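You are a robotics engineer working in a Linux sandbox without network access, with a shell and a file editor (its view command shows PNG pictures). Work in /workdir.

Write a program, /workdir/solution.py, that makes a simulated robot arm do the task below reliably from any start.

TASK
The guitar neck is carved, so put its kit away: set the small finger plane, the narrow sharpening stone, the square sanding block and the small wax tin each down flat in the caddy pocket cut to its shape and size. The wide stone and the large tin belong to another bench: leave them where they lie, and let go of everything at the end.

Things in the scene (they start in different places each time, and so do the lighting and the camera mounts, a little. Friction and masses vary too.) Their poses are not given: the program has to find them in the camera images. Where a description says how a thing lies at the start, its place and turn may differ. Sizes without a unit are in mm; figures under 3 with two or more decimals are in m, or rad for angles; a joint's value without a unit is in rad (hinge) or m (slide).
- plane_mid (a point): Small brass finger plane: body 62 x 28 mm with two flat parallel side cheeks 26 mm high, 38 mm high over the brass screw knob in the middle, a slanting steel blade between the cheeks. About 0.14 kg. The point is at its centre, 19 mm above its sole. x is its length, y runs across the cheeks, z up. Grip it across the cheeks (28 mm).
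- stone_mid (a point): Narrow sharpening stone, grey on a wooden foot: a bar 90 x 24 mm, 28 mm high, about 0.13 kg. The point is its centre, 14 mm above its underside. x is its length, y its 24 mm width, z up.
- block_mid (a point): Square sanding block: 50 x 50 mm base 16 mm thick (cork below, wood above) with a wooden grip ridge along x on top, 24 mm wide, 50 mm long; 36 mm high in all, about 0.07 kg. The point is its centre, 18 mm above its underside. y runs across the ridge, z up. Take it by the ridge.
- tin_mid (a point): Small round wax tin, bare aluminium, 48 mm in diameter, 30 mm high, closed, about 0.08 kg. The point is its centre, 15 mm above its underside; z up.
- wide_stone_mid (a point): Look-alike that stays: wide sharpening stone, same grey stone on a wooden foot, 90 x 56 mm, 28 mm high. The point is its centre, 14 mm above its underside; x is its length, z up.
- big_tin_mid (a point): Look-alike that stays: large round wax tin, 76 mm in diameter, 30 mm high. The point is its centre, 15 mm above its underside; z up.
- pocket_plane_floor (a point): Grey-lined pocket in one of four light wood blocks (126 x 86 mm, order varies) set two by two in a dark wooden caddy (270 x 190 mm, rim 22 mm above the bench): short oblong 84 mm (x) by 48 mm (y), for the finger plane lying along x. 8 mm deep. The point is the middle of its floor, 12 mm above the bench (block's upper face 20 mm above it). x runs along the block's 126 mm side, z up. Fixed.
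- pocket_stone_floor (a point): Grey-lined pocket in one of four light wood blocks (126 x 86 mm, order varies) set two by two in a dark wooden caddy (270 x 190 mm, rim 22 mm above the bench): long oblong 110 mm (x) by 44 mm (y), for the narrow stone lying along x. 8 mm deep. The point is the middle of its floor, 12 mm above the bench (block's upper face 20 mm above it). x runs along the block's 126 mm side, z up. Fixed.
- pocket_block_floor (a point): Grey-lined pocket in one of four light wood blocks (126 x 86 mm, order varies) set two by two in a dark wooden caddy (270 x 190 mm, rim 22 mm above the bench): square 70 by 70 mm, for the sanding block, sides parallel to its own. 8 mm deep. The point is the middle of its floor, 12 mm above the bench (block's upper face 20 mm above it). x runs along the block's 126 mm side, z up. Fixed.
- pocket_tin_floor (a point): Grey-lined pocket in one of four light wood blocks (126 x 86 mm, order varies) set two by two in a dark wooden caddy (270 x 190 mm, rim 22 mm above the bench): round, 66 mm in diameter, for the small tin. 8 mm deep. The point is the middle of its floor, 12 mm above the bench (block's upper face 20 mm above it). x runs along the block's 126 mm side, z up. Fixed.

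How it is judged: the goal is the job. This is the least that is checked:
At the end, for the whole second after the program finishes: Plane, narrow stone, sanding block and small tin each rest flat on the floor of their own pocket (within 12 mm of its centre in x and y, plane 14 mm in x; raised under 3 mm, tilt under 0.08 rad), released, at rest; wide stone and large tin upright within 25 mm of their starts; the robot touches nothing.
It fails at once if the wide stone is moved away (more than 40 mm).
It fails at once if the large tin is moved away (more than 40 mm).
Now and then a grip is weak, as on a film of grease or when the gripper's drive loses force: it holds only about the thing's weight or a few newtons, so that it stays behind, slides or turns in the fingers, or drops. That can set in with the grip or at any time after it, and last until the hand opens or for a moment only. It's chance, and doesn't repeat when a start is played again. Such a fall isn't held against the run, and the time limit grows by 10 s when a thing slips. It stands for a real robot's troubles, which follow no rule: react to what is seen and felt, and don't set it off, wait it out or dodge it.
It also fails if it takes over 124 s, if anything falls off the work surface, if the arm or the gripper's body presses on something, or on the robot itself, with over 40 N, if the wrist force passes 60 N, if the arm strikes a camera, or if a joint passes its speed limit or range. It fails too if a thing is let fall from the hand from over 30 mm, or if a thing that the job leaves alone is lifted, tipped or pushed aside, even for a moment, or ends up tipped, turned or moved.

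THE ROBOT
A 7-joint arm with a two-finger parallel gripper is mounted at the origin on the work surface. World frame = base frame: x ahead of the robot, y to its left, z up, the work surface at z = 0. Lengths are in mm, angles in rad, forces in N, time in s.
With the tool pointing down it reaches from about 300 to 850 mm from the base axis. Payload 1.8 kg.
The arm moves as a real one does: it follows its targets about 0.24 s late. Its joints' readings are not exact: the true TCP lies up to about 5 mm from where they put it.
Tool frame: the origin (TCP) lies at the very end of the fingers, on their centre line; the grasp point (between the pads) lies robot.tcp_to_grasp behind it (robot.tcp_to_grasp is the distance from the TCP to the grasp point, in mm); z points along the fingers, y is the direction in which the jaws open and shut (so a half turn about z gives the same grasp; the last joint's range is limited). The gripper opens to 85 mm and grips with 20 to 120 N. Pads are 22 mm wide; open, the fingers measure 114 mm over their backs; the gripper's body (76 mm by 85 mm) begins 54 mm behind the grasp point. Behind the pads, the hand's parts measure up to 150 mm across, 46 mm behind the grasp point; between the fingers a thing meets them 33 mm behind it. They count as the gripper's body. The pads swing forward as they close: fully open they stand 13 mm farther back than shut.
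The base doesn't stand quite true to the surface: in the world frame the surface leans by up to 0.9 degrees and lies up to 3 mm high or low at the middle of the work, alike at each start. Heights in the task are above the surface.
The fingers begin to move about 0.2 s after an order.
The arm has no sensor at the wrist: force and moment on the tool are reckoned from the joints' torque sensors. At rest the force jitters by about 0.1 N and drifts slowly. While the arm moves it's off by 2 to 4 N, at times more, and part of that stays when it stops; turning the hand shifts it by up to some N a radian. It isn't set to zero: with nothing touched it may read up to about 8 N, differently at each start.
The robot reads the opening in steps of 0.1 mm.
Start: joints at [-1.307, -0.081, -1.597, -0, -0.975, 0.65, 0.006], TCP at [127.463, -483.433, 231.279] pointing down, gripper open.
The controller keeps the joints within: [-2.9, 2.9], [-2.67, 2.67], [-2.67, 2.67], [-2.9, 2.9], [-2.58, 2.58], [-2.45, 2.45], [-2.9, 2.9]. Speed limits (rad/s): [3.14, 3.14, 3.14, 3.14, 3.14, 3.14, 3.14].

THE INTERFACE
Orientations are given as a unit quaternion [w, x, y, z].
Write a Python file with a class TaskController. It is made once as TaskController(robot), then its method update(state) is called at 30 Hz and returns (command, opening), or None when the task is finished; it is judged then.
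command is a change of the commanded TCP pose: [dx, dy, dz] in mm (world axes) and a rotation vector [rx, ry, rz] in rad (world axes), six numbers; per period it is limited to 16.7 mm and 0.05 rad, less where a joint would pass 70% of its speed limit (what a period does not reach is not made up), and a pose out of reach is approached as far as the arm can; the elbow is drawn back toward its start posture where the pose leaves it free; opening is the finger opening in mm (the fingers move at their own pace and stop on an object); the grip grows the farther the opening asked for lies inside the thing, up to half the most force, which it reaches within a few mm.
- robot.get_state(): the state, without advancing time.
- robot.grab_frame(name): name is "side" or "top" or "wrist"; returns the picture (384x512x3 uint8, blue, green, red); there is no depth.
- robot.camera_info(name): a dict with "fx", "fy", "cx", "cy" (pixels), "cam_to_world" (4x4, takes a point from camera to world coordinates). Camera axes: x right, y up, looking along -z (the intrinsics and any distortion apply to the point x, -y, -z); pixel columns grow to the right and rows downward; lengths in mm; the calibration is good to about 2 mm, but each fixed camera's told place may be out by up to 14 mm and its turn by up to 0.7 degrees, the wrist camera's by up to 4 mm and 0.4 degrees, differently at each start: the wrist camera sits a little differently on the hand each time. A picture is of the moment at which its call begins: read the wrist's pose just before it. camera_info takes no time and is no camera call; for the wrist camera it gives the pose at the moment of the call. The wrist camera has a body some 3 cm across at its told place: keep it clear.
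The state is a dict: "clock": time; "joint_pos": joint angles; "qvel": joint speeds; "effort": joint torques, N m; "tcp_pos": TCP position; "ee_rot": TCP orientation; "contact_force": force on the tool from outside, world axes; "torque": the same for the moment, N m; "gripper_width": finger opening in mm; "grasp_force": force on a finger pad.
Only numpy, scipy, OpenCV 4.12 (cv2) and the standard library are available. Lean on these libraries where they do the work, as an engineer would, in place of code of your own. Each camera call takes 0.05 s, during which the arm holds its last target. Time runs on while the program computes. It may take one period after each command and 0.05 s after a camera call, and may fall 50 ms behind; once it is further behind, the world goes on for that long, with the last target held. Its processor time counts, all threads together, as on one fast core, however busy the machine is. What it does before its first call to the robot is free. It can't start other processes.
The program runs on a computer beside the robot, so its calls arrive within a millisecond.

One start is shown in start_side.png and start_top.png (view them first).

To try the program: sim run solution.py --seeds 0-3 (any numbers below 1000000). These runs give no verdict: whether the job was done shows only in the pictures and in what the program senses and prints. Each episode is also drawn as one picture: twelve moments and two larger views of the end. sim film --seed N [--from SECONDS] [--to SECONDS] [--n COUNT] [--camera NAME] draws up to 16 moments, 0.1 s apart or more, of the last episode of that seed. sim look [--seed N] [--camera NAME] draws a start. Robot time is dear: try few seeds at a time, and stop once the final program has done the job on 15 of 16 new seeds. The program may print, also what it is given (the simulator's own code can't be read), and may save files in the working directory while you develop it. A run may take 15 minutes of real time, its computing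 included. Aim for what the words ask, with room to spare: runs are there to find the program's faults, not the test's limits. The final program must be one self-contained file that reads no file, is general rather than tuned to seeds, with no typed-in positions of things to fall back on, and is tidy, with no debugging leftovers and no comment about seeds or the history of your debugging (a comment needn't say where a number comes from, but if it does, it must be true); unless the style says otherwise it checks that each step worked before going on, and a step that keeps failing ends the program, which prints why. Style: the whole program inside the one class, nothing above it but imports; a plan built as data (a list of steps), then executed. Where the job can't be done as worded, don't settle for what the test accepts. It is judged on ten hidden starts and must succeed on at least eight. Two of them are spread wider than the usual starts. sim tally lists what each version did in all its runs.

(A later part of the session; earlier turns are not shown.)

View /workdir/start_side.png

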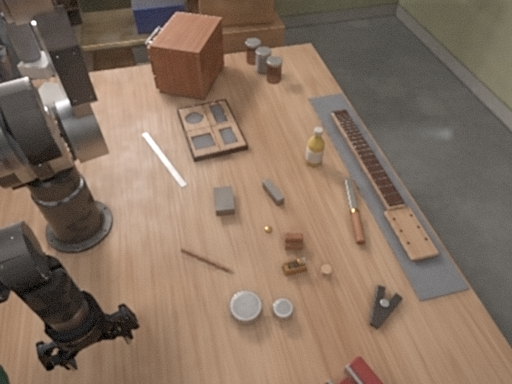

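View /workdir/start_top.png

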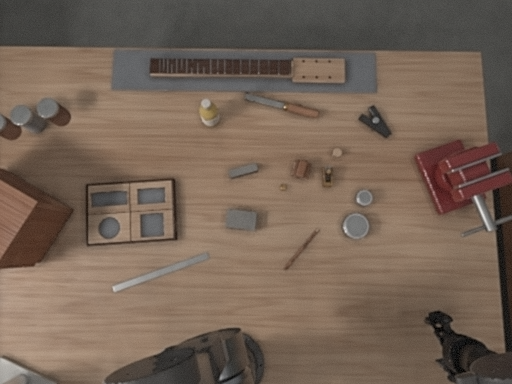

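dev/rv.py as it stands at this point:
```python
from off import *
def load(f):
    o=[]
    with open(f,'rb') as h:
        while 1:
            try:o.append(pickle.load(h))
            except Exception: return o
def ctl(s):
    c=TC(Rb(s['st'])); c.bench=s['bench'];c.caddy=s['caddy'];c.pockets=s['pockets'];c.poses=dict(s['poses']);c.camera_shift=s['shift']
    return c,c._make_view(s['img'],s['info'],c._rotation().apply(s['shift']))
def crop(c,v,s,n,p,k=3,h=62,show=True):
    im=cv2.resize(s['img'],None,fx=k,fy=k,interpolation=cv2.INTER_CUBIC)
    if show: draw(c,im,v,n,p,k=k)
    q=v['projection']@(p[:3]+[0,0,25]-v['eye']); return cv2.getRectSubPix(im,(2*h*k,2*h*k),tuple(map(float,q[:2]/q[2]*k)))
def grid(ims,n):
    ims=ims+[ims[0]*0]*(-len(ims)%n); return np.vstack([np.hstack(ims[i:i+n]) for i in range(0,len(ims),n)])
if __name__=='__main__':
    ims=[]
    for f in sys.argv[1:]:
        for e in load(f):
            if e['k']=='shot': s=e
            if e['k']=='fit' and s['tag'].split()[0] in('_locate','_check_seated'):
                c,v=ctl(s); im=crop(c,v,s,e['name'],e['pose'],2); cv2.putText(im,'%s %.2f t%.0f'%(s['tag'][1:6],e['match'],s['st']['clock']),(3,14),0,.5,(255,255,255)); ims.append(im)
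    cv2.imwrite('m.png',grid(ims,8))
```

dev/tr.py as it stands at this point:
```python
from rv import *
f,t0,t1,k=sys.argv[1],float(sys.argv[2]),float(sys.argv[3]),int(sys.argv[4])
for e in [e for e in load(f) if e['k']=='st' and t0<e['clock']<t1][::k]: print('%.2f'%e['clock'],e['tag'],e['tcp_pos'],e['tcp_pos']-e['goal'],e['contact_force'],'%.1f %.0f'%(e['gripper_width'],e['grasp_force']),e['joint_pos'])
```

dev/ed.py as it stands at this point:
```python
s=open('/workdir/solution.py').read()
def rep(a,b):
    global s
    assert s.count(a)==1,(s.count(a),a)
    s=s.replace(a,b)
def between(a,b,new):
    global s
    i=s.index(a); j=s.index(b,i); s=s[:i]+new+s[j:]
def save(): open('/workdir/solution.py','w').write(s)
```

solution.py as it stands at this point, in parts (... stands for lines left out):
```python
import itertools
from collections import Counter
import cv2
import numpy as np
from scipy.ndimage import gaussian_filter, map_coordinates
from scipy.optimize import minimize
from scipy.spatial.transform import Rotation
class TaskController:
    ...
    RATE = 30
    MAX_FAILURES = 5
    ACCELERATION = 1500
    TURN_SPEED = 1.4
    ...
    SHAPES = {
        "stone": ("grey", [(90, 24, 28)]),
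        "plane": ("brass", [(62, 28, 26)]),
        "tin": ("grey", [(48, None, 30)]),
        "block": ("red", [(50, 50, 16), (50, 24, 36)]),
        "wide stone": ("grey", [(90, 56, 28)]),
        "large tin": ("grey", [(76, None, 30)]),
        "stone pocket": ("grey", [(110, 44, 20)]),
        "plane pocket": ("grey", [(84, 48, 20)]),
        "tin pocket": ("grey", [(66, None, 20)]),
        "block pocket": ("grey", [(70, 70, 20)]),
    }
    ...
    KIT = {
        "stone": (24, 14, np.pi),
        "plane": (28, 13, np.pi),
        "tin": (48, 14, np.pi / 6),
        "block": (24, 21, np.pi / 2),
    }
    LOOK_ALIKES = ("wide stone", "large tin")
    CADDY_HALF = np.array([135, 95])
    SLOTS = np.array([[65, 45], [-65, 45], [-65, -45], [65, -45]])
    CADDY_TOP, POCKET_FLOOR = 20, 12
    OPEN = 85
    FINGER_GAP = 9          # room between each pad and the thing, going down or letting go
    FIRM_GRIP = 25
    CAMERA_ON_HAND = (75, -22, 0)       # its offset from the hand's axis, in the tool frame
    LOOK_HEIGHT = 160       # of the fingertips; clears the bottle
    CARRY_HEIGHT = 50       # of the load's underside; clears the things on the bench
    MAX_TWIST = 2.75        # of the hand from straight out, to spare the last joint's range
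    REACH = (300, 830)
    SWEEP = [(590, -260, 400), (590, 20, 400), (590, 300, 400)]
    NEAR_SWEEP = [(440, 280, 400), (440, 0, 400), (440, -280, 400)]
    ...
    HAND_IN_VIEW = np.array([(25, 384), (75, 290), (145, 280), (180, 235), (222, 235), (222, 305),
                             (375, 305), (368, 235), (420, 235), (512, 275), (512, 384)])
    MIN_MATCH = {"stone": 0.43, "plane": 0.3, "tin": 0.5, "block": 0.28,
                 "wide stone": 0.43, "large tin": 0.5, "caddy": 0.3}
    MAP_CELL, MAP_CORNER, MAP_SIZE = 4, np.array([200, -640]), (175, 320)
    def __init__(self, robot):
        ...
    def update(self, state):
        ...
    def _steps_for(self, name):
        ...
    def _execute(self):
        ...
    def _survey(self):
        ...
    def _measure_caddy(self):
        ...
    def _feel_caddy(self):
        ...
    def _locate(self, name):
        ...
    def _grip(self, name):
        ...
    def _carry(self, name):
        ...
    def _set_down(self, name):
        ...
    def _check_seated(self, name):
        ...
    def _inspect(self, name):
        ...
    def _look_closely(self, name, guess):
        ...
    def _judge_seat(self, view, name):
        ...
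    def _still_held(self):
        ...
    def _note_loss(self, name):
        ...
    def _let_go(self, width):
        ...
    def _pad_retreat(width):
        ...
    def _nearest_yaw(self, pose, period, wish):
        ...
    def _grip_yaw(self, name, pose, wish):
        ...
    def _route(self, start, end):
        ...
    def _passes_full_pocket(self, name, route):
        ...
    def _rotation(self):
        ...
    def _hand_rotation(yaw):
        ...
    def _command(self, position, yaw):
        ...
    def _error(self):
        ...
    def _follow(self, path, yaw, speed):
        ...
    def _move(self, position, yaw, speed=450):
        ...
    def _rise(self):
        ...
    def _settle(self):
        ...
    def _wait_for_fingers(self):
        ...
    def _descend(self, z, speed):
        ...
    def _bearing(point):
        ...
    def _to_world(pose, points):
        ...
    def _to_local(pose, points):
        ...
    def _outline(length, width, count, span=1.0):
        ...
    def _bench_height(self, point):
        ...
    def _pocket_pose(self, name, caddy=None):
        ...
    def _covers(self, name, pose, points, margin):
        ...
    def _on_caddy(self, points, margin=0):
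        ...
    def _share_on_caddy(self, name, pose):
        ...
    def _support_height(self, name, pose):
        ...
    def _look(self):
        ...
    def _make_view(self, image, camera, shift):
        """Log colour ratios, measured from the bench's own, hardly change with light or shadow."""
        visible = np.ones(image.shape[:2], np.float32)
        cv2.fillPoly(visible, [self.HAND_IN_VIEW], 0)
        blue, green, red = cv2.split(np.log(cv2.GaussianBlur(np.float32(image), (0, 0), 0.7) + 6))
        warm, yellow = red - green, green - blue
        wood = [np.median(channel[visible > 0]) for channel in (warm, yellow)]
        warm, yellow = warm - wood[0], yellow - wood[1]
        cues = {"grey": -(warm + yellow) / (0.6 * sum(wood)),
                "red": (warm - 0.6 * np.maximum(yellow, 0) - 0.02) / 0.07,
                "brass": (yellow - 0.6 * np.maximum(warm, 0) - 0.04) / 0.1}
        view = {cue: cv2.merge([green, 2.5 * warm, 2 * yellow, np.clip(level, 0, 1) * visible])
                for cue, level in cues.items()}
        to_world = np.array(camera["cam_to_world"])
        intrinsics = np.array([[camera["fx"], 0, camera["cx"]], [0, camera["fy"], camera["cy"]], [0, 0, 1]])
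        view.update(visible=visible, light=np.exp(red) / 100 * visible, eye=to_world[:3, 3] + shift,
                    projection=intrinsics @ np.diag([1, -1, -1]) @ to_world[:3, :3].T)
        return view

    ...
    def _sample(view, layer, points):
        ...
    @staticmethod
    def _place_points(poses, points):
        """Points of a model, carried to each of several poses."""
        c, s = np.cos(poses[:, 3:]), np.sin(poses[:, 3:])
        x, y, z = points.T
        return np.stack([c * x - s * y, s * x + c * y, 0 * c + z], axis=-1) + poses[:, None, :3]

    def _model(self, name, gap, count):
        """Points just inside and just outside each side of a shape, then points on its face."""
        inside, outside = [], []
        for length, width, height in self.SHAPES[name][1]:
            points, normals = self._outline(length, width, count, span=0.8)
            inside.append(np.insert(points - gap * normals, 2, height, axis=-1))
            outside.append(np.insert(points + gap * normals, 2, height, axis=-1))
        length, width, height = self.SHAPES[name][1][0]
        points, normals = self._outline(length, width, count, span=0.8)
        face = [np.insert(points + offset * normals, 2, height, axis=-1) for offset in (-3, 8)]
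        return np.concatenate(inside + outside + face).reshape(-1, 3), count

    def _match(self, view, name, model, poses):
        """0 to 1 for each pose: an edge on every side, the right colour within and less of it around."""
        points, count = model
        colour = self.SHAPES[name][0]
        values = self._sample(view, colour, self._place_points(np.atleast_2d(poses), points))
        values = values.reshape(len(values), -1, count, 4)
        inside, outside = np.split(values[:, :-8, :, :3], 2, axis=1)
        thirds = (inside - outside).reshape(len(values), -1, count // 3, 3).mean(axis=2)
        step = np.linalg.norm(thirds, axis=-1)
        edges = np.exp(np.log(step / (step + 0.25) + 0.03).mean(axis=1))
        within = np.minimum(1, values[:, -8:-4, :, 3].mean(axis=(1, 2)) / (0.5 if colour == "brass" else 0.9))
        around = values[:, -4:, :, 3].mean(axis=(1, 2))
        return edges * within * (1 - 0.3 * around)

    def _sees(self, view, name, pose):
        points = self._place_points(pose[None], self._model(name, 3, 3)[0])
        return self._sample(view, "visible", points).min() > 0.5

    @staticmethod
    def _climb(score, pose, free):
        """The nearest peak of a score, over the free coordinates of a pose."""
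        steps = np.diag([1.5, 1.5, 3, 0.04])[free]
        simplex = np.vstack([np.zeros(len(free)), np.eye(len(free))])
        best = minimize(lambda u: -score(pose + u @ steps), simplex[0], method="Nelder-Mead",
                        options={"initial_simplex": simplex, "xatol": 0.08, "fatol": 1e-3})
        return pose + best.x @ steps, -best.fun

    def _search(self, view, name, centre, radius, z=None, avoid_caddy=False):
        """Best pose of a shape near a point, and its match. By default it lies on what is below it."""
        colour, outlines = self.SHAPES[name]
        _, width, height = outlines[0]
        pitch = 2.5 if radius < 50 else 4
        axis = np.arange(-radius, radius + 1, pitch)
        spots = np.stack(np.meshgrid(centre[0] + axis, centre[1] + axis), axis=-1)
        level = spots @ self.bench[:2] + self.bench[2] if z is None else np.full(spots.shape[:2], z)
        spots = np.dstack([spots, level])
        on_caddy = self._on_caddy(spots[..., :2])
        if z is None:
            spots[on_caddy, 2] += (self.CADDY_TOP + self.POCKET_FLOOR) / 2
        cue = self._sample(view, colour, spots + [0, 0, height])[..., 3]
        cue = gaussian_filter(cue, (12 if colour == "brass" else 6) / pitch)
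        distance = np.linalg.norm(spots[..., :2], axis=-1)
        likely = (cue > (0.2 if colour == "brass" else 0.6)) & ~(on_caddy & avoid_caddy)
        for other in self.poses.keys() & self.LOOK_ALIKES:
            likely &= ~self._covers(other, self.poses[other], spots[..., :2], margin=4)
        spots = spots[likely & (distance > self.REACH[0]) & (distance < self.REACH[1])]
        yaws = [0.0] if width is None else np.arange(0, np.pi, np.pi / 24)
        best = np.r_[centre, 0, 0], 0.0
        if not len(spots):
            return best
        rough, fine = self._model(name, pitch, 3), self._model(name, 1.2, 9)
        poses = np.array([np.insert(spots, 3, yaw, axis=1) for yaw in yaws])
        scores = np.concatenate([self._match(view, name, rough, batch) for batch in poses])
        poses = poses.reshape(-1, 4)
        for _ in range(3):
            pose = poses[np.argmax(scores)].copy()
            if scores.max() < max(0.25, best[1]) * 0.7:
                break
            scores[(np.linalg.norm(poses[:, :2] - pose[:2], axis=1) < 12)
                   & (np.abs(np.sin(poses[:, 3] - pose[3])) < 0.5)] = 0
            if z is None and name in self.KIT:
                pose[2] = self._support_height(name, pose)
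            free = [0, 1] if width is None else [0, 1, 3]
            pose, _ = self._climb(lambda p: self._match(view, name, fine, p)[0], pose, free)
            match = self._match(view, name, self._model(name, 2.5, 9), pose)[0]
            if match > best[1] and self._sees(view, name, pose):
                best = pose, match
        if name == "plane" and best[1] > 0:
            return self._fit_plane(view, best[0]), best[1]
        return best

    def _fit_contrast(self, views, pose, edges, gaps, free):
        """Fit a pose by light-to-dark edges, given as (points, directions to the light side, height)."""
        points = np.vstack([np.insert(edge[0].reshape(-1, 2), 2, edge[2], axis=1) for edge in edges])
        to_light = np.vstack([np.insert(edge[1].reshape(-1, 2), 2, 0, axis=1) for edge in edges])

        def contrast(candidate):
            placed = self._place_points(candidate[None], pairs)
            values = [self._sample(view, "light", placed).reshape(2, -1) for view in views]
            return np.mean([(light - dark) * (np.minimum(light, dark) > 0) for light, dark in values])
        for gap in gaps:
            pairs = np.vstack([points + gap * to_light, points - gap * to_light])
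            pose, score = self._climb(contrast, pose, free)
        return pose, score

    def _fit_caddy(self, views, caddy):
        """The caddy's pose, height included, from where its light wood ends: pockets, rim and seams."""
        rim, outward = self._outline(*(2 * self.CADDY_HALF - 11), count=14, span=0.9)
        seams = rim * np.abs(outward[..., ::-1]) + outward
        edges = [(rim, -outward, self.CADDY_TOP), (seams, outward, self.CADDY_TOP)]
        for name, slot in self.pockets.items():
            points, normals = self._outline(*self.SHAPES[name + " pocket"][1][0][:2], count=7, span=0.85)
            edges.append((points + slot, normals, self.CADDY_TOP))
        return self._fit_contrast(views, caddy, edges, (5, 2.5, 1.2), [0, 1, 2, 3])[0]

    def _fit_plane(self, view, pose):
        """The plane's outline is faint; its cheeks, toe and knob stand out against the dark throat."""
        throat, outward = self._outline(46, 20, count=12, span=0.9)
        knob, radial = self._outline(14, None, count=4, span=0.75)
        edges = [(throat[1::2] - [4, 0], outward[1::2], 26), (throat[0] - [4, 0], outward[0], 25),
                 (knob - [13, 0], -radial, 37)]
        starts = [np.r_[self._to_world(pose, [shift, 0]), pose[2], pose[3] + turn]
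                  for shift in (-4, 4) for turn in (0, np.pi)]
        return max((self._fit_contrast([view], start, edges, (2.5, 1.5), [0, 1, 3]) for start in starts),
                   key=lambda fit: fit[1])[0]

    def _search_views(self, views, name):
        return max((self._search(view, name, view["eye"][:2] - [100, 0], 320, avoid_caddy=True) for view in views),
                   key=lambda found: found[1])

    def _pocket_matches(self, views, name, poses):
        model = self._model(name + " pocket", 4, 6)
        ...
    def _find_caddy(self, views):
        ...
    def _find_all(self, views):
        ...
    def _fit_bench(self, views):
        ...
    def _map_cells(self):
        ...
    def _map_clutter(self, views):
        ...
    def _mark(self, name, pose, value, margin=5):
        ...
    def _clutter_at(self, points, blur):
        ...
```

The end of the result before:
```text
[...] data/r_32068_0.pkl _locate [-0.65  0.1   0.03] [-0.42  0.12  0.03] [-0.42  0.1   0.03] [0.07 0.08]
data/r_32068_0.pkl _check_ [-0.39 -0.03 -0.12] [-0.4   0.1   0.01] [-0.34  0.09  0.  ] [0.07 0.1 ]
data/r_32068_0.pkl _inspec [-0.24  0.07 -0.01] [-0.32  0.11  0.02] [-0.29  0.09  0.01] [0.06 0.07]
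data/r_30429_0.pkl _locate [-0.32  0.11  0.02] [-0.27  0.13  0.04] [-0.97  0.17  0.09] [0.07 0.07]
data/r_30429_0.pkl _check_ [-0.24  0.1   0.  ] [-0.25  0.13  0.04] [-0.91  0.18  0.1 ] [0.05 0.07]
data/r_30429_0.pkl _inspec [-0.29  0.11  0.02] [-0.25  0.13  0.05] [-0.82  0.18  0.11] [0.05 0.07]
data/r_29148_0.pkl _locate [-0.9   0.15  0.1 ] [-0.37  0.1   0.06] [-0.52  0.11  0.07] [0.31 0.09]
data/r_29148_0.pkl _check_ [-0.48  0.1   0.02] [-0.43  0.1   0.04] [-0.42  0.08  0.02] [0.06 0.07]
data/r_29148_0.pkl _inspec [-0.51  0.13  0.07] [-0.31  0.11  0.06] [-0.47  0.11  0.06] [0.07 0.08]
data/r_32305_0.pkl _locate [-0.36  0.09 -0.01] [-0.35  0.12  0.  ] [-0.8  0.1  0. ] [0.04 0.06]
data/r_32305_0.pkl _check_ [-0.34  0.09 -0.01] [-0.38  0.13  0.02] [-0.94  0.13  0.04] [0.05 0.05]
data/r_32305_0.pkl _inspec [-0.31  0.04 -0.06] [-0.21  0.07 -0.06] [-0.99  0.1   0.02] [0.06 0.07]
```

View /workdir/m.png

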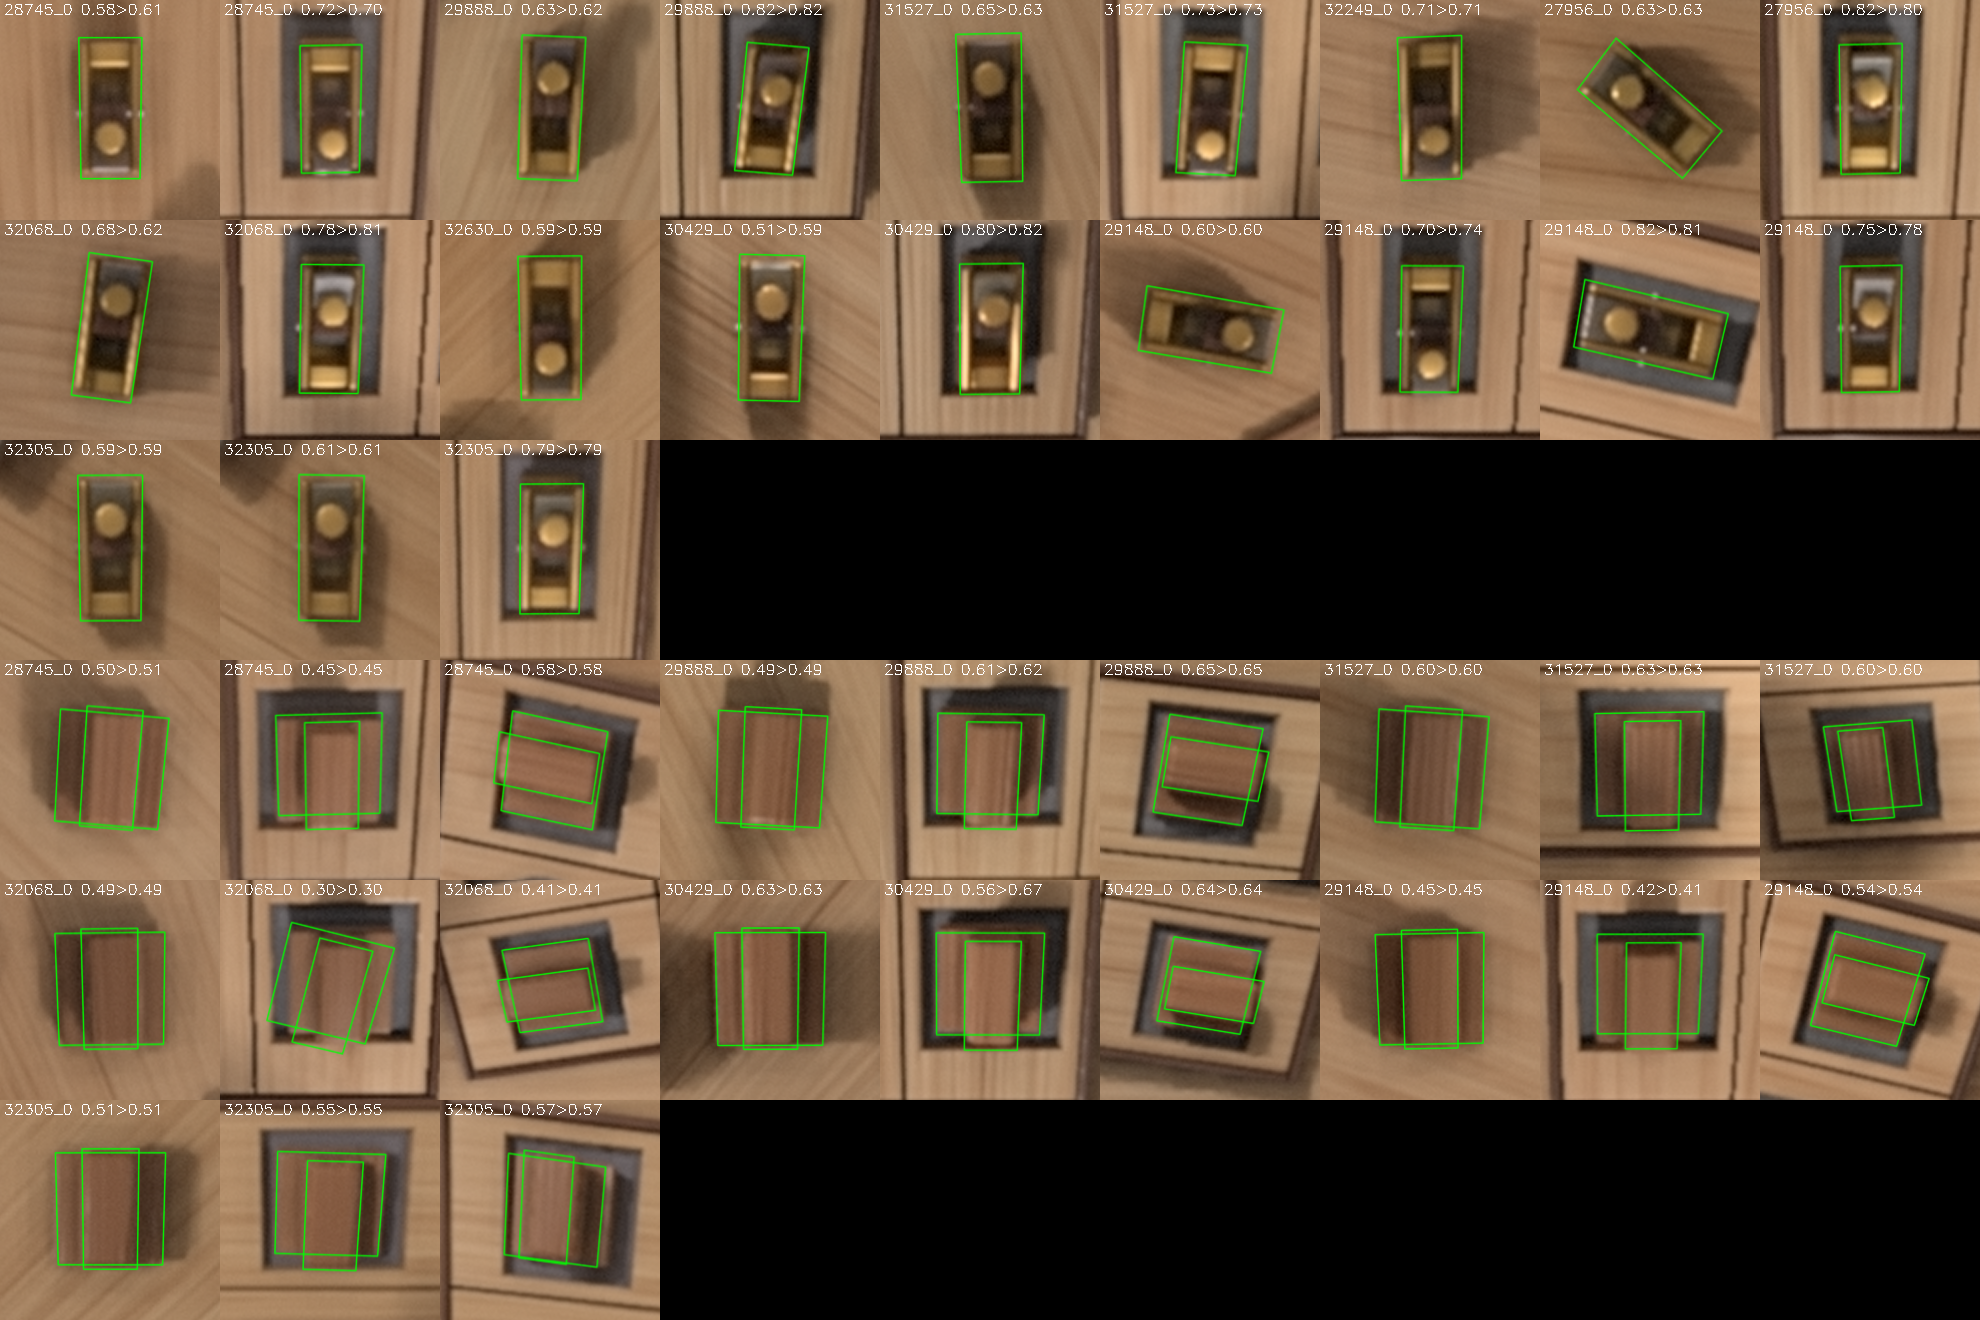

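```bash
cd /workdir; cat > dev/t8.py <<'E'
from rv import *
np.set_printoptions(precision=2)
for e in load('data/r_29148_0.pkl'):
    if e['k']=='shot': s=e; print(s['tag'],s['st']['clock'],s['st']['tcp_pos'],s['info']['cam_to_world'][:3,3],s['shift'],s['st']['qvel'])
    if e['k']=='fit' and e['name']=='plane': print('    ',e)
    if e['k']=='st' and e['clock']>59: break
E
python3 dev/t8.py; python3 dev/tr.py data/r_29148_0.pkl 31.5 36.5 6
```

```text
_survey  2.7 [ 589.92 -261.76  403.68] [ 664.68 -240.07  546.3 ] [0. 0. 0.] [ 0.    0.   -0.   -0.    0.01  0.01  0.  ]
_survey  4.3167 [590.05  16.87 403.3 ] [664.89  38.51 545.88] [0. 0. 0.] [ 0.01  0.   -0.   -0.   -0.   -0.    0.01]
_survey  5.9667 [589.87 296.75 403.24] [664.78 318.38 545.79] [0. 0. 0.] [ 0.01  0.01  0.   -0.    0.01  0.01  0.01]
     {'k': 'fit', 'name': 'plane', 'pose': array([ 353.19, -299.85,    0.  ,    3.54]), 'match': np.float32(0.5916143), 'radius': 320}
     {'k': 'fit', 'name': 'plane', 'pose': array([766.34, -11.07,   0.  ,   4.59]), 'match': np.float32(0.51590174), 'radius': 320}
     {'k': 'fit', 'name': 'plane', 'pose': array([448.93, 508.5 ,   0.  ,   4.26]), 'match': np.float32(0.38369733), 'radius': 320}
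_measure_caddy  9.5667 [474.55 208.37 293.51] [437.57 277.02 436.05] [0. 0. 0.] [-0.01 -0.   -0.    0.   -0.01 -0.01 -0.01]
_measure_caddy  12.9167 [413.4  240.76 293.35] [480.34 200.99 435.95] [0. 0. 0.] [ 0.01 -0.   -0.    0.   -0.   -0.01  0.01]
_locate stone 18.0667 [674.04 -92.63 158.62] [ 663.89 -169.93  301.17] [ 4.42 -2.37  0.  ] [-0.01  0.01  0.01 -0.    0.01  0.01  0.01]
_check_seated stone 28.65 [395.21 185.19 158.51] [399.74 107.26 301.  ] [ 4.42 -2.37  0.  ] [-0.   -0.01  0.01  0.   -0.    0.01  0.  ]
_locate plane 30.6667 [ 413.76 -249.23  160.29] [ 352.91 -298.24  302.75] [ 4.42 -2.37  0.  ] [-0.01  0.01  0.01 -0.    0.01  0.    0.  ]
     {'k': 'fit', 'name': 'plane', 'pose': array([ 346.28, -295.33,   -2.72,    4.94]), 'match': np.float32(0.6013899), 'radius': 30}
_check_seated plane 43.7833 [512.17 291.4  158.  ] [516.73 213.64 300.59] [ 4.42 -2.37  0.  ] [-0.   -0.01  0.01  0.   -0.01  0.01  0.  ]
     {'k': 'fit', 'name': 'plane', 'pose': array([511.4 , 280.23,  10.35,   1.34]), 'match': np.float32(0.7047453), 'radius': 20}
_locate plane 46.3 [436.8  258.28 160.71] [511.76 279.65 303.26] [ 4.42 -2.37  0.  ] [ 0.01  0.   -0.01 -0.   -0.   -0.   -0.01]
     {'k': 'fit', 'name': 'plane', 'pose': array([515.41, 295.24,  12.46,   4.49]), 'match': np.float32(0.8153311), 'radius': 30}
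_check_seated plane 58.55 [511.53 292.64 157.86] [516.19 214.83 300.42] [ 4.42 -2.37  0.  ] [-0.   -0.01  0.01 -0.   -0.    0.01  0.  ]
     {'k': 'fit', 'name': 'plane', 'pose': array([515.45, 294.86,  10.35,   1.36]), 'match': np.float32(0.75203794), 'radius': 20}
31.52 _grip plane [ 396.2 -267.   157.1] [20.5  8.9  5.5] [-0.6  1.7  0.3] 46.1 0 [-0.6 -0.1 -1.8  0.  -0.9  0.5  1.7]
31.72 _grip plane [ 383.7 -275.4  154.3] [20.5  8.8  5.6] [-0.6  3.8  0.2] 46.1 0 [-0.6 -0.1 -1.8  0.  -0.9  0.5  1.4]
31.92 _grip plane [ 371.1 -283.6  151.6] [18.1  7.2  5.1] [-1.4  1.1 -1. ] 46.1 0 [-0.6 -0.1 -1.8  0.  -1.   0.5  1.1]
32.12 _grip plane [ 360.3 -290.7  149.3] [13.2  4.1  4.1] [-1.1  0.6 -0.7] 46.1 0 [-0.7 -0.1 -1.8  0.  -1.   0.5  0.9]
32.32 _grip plane [ 353.1 -295.4  147.7] [ 6.9 -0.   9.2] [-1.1 -0.3 -0.8] 46.1 0 [-0.7 -0.2 -1.8  0.  -1.   0.5  0.7]
32.52 _grip plane [ 350.1 -296.7  142.7] [ 3.8 -1.4 42.2] [-0.6  1.2  0.4] 46.1 0 [-0.7 -0.2 -1.8  0.  -1.   0.5  0.7]
32.72 _grip plane [ 348.2 -295.8  112.4] [ 1.9 -0.5 53. ] [-1.5  0.7 -0.1] 46.1 0 [-0.7 -0.1 -1.9  0.  -0.9  0.5  0.6]
32.92 _grip plane [ 346.  -294.8   71.8] [-0.3  0.6 23.5] [-0.3  1.7 -0.1] 46.1 0 [-0.7 -0.1 -1.9  0.  -0.9  0.4  0.6]
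33.12 _grip plane [ 345.9 -295.    53.3] [-0.4  0.3  5. ] [-1.9  0.9 -0.1] 46.1 0 [-0.7 -0.1 -1.9  0.  -0.9  0.4  0.6]
33.32 _grip plane [ 346.8 -295.9   50.2] [ 0.5 -0.5  3. ] [-1.6  0.4 -1.1] 46.1 0 [-0.7 -0.1 -1.9  0.  -0.9  0.4  0.6]
33.52 _grip plane [ 346.5 -295.6   46.9] [ 0.2 -0.2  6.7] [ 0.2  0.8 -0.7] 46.1 0 [-0.7 -0.1 -2.   0.  -0.9  0.4  0.6]
33.72 _grip plane [ 345.6 -294.9   40.1] [-0.7  0.5  6.9] [-1.5  0.8  0.8] 46.1 0 [-0.7 -0.  -2.   0.  -0.9  0.4  0.6]
33.92 _grip plane [ 345.6 -294.9   33.2] [-0.7  0.5  7. ] [-0.5  0.3  0.8] 46.1 0 [-0.7 -0.  -2.  -0.  -0.8  0.4  0.6]
34.12 _grip plane [ 345.8 -295.    26.2] [-0.5  0.3  7.1] [-1.8 -0.5  1.2] 46.1 0 [-0.7 -0.  -2.   0.  -0.8  0.4  0.6]
34.32 _grip plane [ 346.  -295.2   19.2] [-0.3  0.1  4.8] [-1.9  1.9 -0.8] 46.1 0 [-0.7 -0.  -2.  -0.  -0.8  0.3  0.6]
34.52 _grip plane [ 345.8 -295.    13.7] [-0.5  0.3 -0.7] [-1.1  1.   0.1] 46.1 0 [-0.7 -0.  -2.   0.  -0.8  0.3  0.6]
34.72 _grip plane [ 346.3 -295.5   12.8] [ 0.  -0.1 -1.7] [-1.5  1.4 -0.9] 46.1 0 [-0.7 -0.  -2.  -0.  -0.8  0.3  0.6]
34.92 _grip plane [ 346.3 -295.5   12.4] [ 0.1 -0.2 -2. ] [-1.3  1.6 -0.5] 32.7 0 [-0.7 -0.  -2.  -0.  -0.8  0.3  0.6]
35.12 _carry plane [ 347.1 -296.3   12.8] [ 0.8 -1.  -2.1] [-0.8  1.6  2. ] 26.3 64 [-0.7 -0.  -2.  -0.  -0.8  0.3  0.6]
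35.32 _carry plane [ 347.1 -296.3   12.8] [  0.8  -1.  -20.6] [-0.8  1.6  2.2] 26.3 64 [-0.7 -0.  -2.  -0.  -0.8  0.3  0.6]
35.52 _carry plane [ 341.4 -291.4   20.4] [ -4.9   3.9 -41. ] [-1.2  1.5 -4.5] 26.3 64 [-0.7 -0.  -2.  -0.  -0.8  0.4  0.6]
35.72 _carry plane [ 346.4 -295.7   50. ] [  0.1  -0.3 -26. ] [-1.4  0.9 -1.7] 26.3 64 [-0.7 -0.1 -1.9 -0.  -0.9  0.4  0.6]
35.92 _carry plane [ 346.8 -296.    68.3] [ 4.3 -5.5 -7.6] [-1.5  0.4 -2.3] 26.3 64 [-0.7 -0.1 -1.9 -0.  -0.9  0.4  0.6]
36.12 _carry plane [ 345.6 -294.1   75.3] [ 13.3 -17.7  -0.7] [ 0.1 -1.3 -2.5] 26.3 64 [-0.7 -0.1 -1.9 -0.  -0.9  0.4  0.6]
36.32 _carry plane [ 335.1 -280.2   74.7] [ 16.2 -27.5  -1.2] [-0.7 -0.1 -2.5] 26.3 64 [-0.7 -0.1 -2.  -0.  -0.9  0.4  0.7]
```

```bash
cd /workdir; cat > dev/e3.py <<'E'
from ed import *
between('    def _model(','    def _sees','''    def _model(self, name, gap, count):
        """Rows of points: just inside each edge, just outside it, then within and around the shape."""
        edges = [(*self._outline(length, width, count, span=0.8), height)
                 for length, width, height in self.SHAPES[name][1]]
        points, normals, height = edges[0]
        faces = [np.insert(points + offset * normals, 2, height, axis=-1) for offset in (-3, 9)]
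        if name == "plane":
            # Its outline is faint, but cheeks, toe and knob stand out against the dark throat.
            throat, outward = self._outline(46, 20, count, span=0.85)
            knob, radial = self._outline(14, None, count, span=0.7)
            edges = [(throat[[0, 1, 3]] - [4, 0], -outward[[0, 1, 3]], 26), (knob[::2] - [13, 0], radial[::2], 37)]
        sides = [np.insert(points + offset * normals, 2, height, axis=-1)
                 for offset in (-gap, gap) for points, normals, height in edges]
        return np.concatenate(sides + faces).reshape(-1, 3), count

    def _match(self, view, name, model, poses):
        """0 to 1 for each pose: every edge present, the right colour within and less of it around."""
        points, count = model
        colour = self.SHAPES[name][0]
        values = self._sample(view, colour, self._place_points(np.atleast_2d(poses), points))
        values = values.reshape(len(values), -1, count, 4)
        inside, outside = np.split(values[:, :-8], 2, axis=1)
        thirds = (inside - outside).reshape(len(values), -1, count // 3, 4).mean(axis=2)
        within, around = values[:, -8:, :, 3].reshape(len(values), 2, -1).mean(axis=2).T
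        if colour == "brass":
            step = np.maximum(thirds[..., 0], 0)
            tint = np.minimum(1, 2 * within) * (1 - around)
        elif colour == "red":
            step = np.linalg.norm(thirds[..., :3], axis=-1)
            step[:, :12] = 0.4 * step[:, :12] + 0.4 * np.maximum(thirds[:, :12, 3], 0)
            tint = np.minimum(1, 1.2 * within) * (1 - around)
        else:
            step = np.linalg.norm(thirds[..., :3], axis=-1)
            tint = np.minimum(1, 1.1 * within) * (1 - 0.3 * around)
        return tint * np.exp(np.log(step / (step + 0.25) + 0.03).mean(axis=1))

''')
between('    def _fit_contrast(','    def _search_views','''    def _fit_caddy(self, views, caddy):
        """The caddy's pose, height included, from where its light wood ends: rim, seams and pockets."""
        rim, outward = self._outline(*(2 * self.CADDY_HALF - 11), count=14, span=0.9)
        edges = [(rim, -outward), (rim * np.abs(outward[..., ::-1]) + outward, outward)]
        for name, slot in self.pockets.items():
            points, normals = self._outline(*self.SHAPES[name + " pocket"][1][0][:2], count=7, span=0.85)
            edges.append((points + slot, normals))
        points, to_light = (np.concatenate(part, axis=1).reshape(-1, 2) for part in zip(*edges))

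        def contrast(pose):
            placed = self._place_points(pose[None], pairs)
            values = [self._sample(view, "light", placed).reshape(2, -1) for view in views]
            return np.mean([(light - dark) * (np.minimum(light, dark) > 0) for light, dark in values])
        for gap in (5, 2.5, 1.2):
            pairs = np.insert(np.vstack([points + gap * to_light, points - gap * to_light]), 2, self.CADDY_TOP, 1)
            caddy, _ = self._climb(contrast, caddy, [0, 1, 2, 3])
        return caddy

''')
rep('''        if name == "plane" and best[1] > 0:
            return self._fit_plane(view, best[0]), best[1]
''','')
rep('''"red": (warm - 0.6 * np.maximum(yellow, 0) - 0.02) / 0.07,''','''"red": (warm - 0.6 * np.maximum(yellow, -0.02) - 0.015) / 0.05 * (warm < 0.4),''')
rep('np.arange(0, np.pi, np.pi / 24)','np.arange(0, np.pi * (2 if name == "plane" else 1), np.pi / 24)')
rep('''        for _ in range(3):
''','''        for _ in range(5):
''')
rep('''axis=1) < 12)
                   & (np.abs(np.sin(poses[:, 3] - pose[3])) < 0.5)] = 0''','''axis=1) < 2.5 * pitch)
                   & (np.cos(poses[:, 3] - pose[3]) > 0.95)] = 0''')
rep('self._model(name, pitch, 3)','self._model(name, 2 if name == "plane" else pitch, 3)')
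rep('self._model(name, 2.5, 9)','self._model(name, 2, 9)')
rep('pitch = 2.5 if radius < 50 else 4','pitch = 2 if radius < 50 else 3 if name == "plane" else 4')
save()
E
python3 dev/e3.py; cat > dev/bm.py <<'E'
from rv import *
import os
from multiprocessing import Pool
cv2.setNumThreads(1)
names=sys.argv[1].split(',')
def one(f):
    L=load(f); out=[]
    S=[e for e in L if e['k']=='shot']
    for n in names:
        loc=[s for s in S if s['tag']=='_locate '+n]
        sv=[s for s in S if s['tag']=='_survey '][:6]
        c,v=ctl(S[-1]); cad=c.caddy
        vs=[ctl(s)[1] for s in sv]; c,_=ctl(sv[0]); t=time.process_time(); c._find_caddy(vs)
        for k in c.LOOK_ALIKES:
            p,m=c._search_views(vs,k)
            if m>c.MIN_MATCH[k]: c.poses[k]=p
        t=time.process_time()
        R=[c._search(v,n,v['eye'][:2]-[100,0],320,avoid_caddy=True) for v in vs]; t=time.process_time()-t
        p,m=max(R,key=lambda r:r[1]); line=f'{f[7:14]} {n} sv {p[:2]} {m:.2f} ({t:.2f}s)'
        # best false candidate
        c.LOOK_ALIKES=(*c.LOOK_ALIKES,'x'); c.SHAPES=dict(c.SHAPES,x=('grey',[(90,None,0)])); c.poses['x']=p
        q,mf=c._search_views(vs,n); line+=f' false {q[:2]} {mf:.2f}'
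        if loc:
            c,v=ctl(loc[0]); q,m=c._search(v,n,p[:2],30); line+=f' | close {m:.2f} d {np.linalg.norm(q[:2]-p[:2]):.1f} {np.degrees((q[3]-p[3]+np.pi/2)%np.pi-np.pi/2):.0f}deg'
        for s in S:
            if s['tag'] in('_check_seated '+n,'_inspect '+n):
                c,v=ctl(s); pk=c._pocket_pose(n); q,m=c._search(v,n,pk[:2],20,pk[2]+12); line+=f' | {m:.2f} {c._to_local(pk,q[:2])} {np.degrees((q[3]-pk[3]+np.pi/4)%(np.pi/2)-np.pi/4)*(n!="tin"):.0f}'
        out.append(line)
    return out
if __name__=='__main__':
    R=Pool(4).map(one,sorted(glob.glob('data/r_*'),key=os.path.getmtime))
    for i in range(len(names)):
        for r in R: print(r[i])
E
OMP_NUM_THREADS=1 python3 dev/bm.py plane,block,stone,tin
```

```text
28745_0 plane sv [ 668.9 -137.5] 0.67 (0.24s) false [ 564.5 -240.1] 0.00 | close 0.74 d 2.2 0deg | 0.76 [1. 0.] 1 | 0.52 [ 2.1 -2.1] 1
29888_0 plane sv [ 418.4 -124.9] 0.61 (0.46s) false [ 564.7 -240.1] 0.00 | close 0.75 d 3.3 2deg | 0.74 [ 1.4 -1.1] -7 | 0.58 [ 2.3 -1.8] -8
31527_0 plane sv [536.   91.8] 0.59 (0.39s) false [ 564.8 -240.1] 0.00 | close 0.78 d 2.5 -4deg | 0.81 [-0.4 -0.2] -3 | 0.79 [ 0.6 -2.4] -4
32249_0 plane sv [ 470.8 -200.3] 0.53 (0.58s) false [664.1  79.4] 0.19 | close 0.73 d 2.7 1deg
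27956_0 plane sv [546.1 -29.7] 0.52 (0.36s) false [ 564.6 -240.1] 0.00 | close 0.74 d 3.4 -2deg | 0.57 [1.  0.6] 2
32068_0 plane sv [ 512.3 -401.3] 0.49 (0.34s) false [ 564.6 -240.1] 0.00 | close 0.74 d 2.8 8deg | 0.55 [ 2.  -1.6] 0 | 0.44 [ 3.3 -2.3] 2
30432_0 plane sv [517.8  -8.7] 0.46 (0.39s) false [ 564.6 -240.1] 0.00
32630_0 plane sv [ 639.6 -142. ] 0.66 (0.35s) false [ 564.6 -240.1] 0.00 | close 0.78 d 6.7 1deg
30429_0 plane sv [703.3 -55.8] 0.52 (0.32s) false [ 564.7 -240.1] 0.00 | close 0.70 d 3.7 -1deg | 0.65 [ 2.6 -1.3] -3 | 0.57 [ 2.8 -2.6] -2
29148_0 plane sv [ 344.  -298.8] 0.40 (0.59s) false [ 564.7 -240.1] 0.00 | close 0.74 d 3.8 -2deg | 0.79 [ 1.9 -1.5] 0 | 0.44 [ 4.3 -2. ] 1 | 0.45 [ 6.1 -1.8] -3
32305_0 plane sv [556.2 -66.4] 0.45 (0.31s) false [ 564.7 -240.1] 0.00 | close 0.72 d 3.9 2deg | 0.72 [ 1.4 -1.4] -0 | 0.37 [-4.1 -1.7] -1
28745_0 block sv [ 417.7 -137.5] 0.37 (0.20s) false [ 765.1 -226.5] 0.13 | close 0.54 d 6.7 -4deg | 0.45 [-1.4 -0.7] 0 | 0.52 [ 4.4 -2.1] 4
29888_0 block sv [671.2 -97.2] 0.37 (0.34s) false [ 744.  -276.1] 0.13 | close 0.48 d 3.4 1deg | 0.53 [ 1.  -1.8] -1 | 0.52 [ 2.  -2.5] -0
31527_0 block sv [ 401.8 -345.8] 0.38 (0.18s) false [ 764.4 -265.8] 0.13 | close 0.62 d 5.8 -6deg | 0.58 [ 0.3 -2.5] 0 | 0.55 [-0.6 -0.3] 4
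32249_0 block sv [652.9  86.3] 0.48 (0.22s) false [438.3 529.7] 0.13
27956_0 block sv [ 564.6 -240.1] 0.00 (0.17s) false [ 564.6 -240.1] 0.00 | close 0.00 d 0.0 0deg
32068_0 block sv [ 561.  -165.7] 0.46 (0.24s) false [ 607.5 -552.3] 0.12 | close 0.55 d 3.2 -6deg | 0.46 [ 0.1 -1.5] 6 | 0.53 [ 2.4 -3.6] -1
30432_0 block sv [679.7   4.1] 0.29 (0.34s) false [ 550.4 -578.1] 0.08
32630_0 block sv [470.6 -99.7] 0.48 (0.22s) false [ 766.6 -257.3] 0.12
30429_0 block sv [ 565.4 -257.7] 0.48 (0.24s) false [ 765.9 -246.4] 0.14 | close 0.60 d 3.9 1deg | 0.53 [ 0.4 -1.4] -1 | 0.53 [-1.9 -6.3] 1
29148_0 block sv [ 489.8 -475.3] 0.49 (0.19s) false [441.7 523.5] 0.12 | close 0.65 d 1.8 1deg | 0.48 [ 0.1 -0. ] -2 | 0.54 [ 2.6 -1.6] 0
32305_0 block sv [418.8  76.3] 0.32 (0.27s) false [ 564.7 -240.1] 0.00 | close 0.59 d 4.6 -1deg | 0.52 [ 1.2 -0.2] 0 | 0.64 [ 7.3 -0.6] 0
28745_0 stone sv [486.2 -65.7] 0.50 (0.11s) false [ 738.8 -380.7] 0.26 | close 0.65 d 1.8 1deg | 0.59 [1.1 0.2] 0 | 0.65 [ 3.9 -2. ] 0
29888_0 stone sv [543.  -81.6] 0.57 (0.21s) false [ 717.2 -390.8] 0.36 | close 0.64 d 1.8 1deg | 0.61 [ 1.4 -1.4] 0 | 0.61 [ 2.6 -2.5] 0
31527_0 stone sv [ 634.7 -310.7] 0.56 (0.12s) false [ 719.5 -145.2] 0.28 | close 0.69 d 3.0 -0deg | 0.57 [0.1 0. ] -0 | 0.64 [ 2.7 -2.2] -0
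32249_0 stone sv [ 595.3 -349. ] 0.55 (0.11s) false [311.3 133.1] 0.20 | close 0.68 d 1.2 0deg | 0.67 [0.1 0.6] 0
27956_0 stone sv [ 626.2 -198.8] 0.63 (0.10s) false [ 763.6 -190.8] 0.28 | close 0.73 d 4.1 1deg | 0.59 [ 1.3 -0.1] 0
32068_0 stone sv [609.3  92.7] 0.54 (0.10s) false [ 771.9 -140.2] 0.33 | close 0.69 d 2.7 -0deg | 0.57 [-0.  -1.8] 0 | 0.61 [ 1.4 -2.8] -0
30432_0 stone sv [ 418.8 -133.1] 0.45 (0.21s) false [ 720.5 -160.5] 0.29
32630_0 stone sv [ 547.4 -329.9] 0.55 (0.12s) false [ 728.  -383.7] 0.37 | close 0.68 d 6.2 -0deg | 0.61 [-0.4 -0.1] -0
30429_0 stone sv [ 503.9 -440.2] 0.53 (0.12s) false [ 779.1 -155.1] 0.37 | close 0.72 d 4.1 -0deg | 0.65 [ 1.3 -0.2] -0 | 0.72 [ 3.  -1.4] -0
29148_0 stone sv [ 665.  -172.7] 0.61 (0.10s) false [ 728.1 -389.8] 0.36 | close 0.71 d 4.7 -1deg | 0.56 [ 1.  -1.3] 0 | 0.62 [ 2.6 -1.2] 0
32305_0 stone sv [ 471.5 -338.6] 0.46 (0.12s) false [ 720.4 -123.5] 0.32 | close 0.67 d 3.7 0deg | 0.60 [ 0.3 -1.2] -0 | 0.63 [ 0.9 -0.6] -0
28745_0 tin sv [ 602.6 -291.9] 0.67 (0.02s) false [ 753.2 -371.5] 0.24 | close 0.75 d 2.5 0deg | 0.67 [ 0.9 -0.5] 0 | 0.67 [ 2.  -0.3] 0
29888_0 tin sv [ 572.3 -234. ] 0.65 (0.04s) false [ 724.2 -399. ] 0.31 | close 0.70 d 3.6 0deg | 0.69 [ 0.9 -1.5] 0 | 0.68 [ 2.3 -2.1] 0
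31527_0 tin sv [ 519.5 -171.2] 0.57 (0.02s) false [751.2  46.4] 0.24 | close 0.68 d 2.8 0deg | 0.68 [ 0.4 -1.1] -0 | 0.72 [ 2.2 -2.4] -0
32249_0 tin sv [558.3  75.4] 0.65 (0.02s) false [ 602.6 -329.2] 0.15
27956_0 tin sv [ 532.9 -266. ] 0.68 (0.03s) false [777.   20.4] 0.24 | close 0.77 d 2.8 0deg | 0.70 [ 0.5 -1.5] 0
32068_0 tin sv [ 498.6 -272.1] 0.64 (0.04s) false [745.2  19.1] 0.26 | close 0.73 d 2.5 0deg | 0.67 [ 0.9 -1.7] -0 | 0.73 [ 1.9 -2.1] -0
30432_0 tin sv [ 591.7 -315.1] 0.67 (0.06s) false [777.1  41.9] 0.16
32630_0 tin sv [ 446.8 -224. ] 0.63 (0.04s) false [ 729.9 -395. ] 0.34
30429_0 tin sv [486.2 -41.1] 0.68 (0.02s) false [ 484.6 -450.7] 0.21 | close 0.76 d 2.0 0deg | 0.70 [-0.1 -0.7] 0 | 0.68 [ 1.7 -1.5] 0
29148_0 tin sv [526.1 -56.6] 0.63 (0.04s) false [ 739.5 -386.4] 0.32 | close 0.70 d 4.3 0deg | 0.69 [ 1.4 -1.8] 0 | 0.67 [ 2.1 -1.1] 0
32305_0 tin sv [ 409.5 -121.2] 0.64 (0.04s) false [772.7  22.9] 0.15 | close 0.73 d 4.2 0deg | 0.72 [ 0.7 -2. ] 0 | 0.70 [ 1.1 -2.2] 0
```

```bash
cd /workdir; cat > dev/t9.py <<'E'
from rv import *
np.set_printoptions(precision=0)
def tri(shs,uvs):
    A=np.zeros((3,3));b=np.zeros(3)
    for s,uv in zip(shs,uvs):
        i=s['info'];T=i['cam_to_world'];d=T[:3,:3]@[(uv[0]-i['cx'])/i['fx'],-(uv[1]-i['cy'])/i['fy'],-1];d/=np.linalg.norm(d);M=np.eye(3)-np.outer(d,d);A+=M;b+=M@T[:3,3]
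    return np.linalg.solve(A,b)
S=[e for e in load('data/r_27956_0.pkl') if e['k']=='shot']
B=[s for s in S if 'block' in s['tag']]
print('bottle',tri(S[:2],[(44,8),(786-512,8)]))
print('vise jaw near end',tri([B[0],B[1]],[(1352-1024,232),(1812-1536,202)]))
print('vise base corner',tri([B[0],B[1]],[(1263-1024,88),(1785-1536,126)]))
print('vise jaw corner',tri([B[0],B[1]],[(1318-1024,182),(1803-1536,180)]))
d=pickle.load(open('data/b_31527.pkl','rb'))['shots']; d2=pickle.load(open('data/b_29888.pkl','rb'))['shots']
print('box top corner',tri([d[4],d2[4]],[(127,1447-1152),(105,692-384)]))
ims=[]
for f in ('data/r_29148_0.pkl','data/r_32305_0.pkl'):
    S=[e for e in load(f) if e['k']=='shot']; ims+=[s['img'] for s in S if s['tag'] in('_survey ','_locate block')]
cv2.imwrite('m.png',grid(ims,4))
E
python3 dev/t9.py
```

View /workdir/m.png

```text
bottle [773.  10. 140.]
vise jaw near end [ 557. -585.  189.]
vise base corner [ 628. -557.   19.]
vise jaw corner [ 584. -575.  197.]
box top corner [634. 358. 507.]
```

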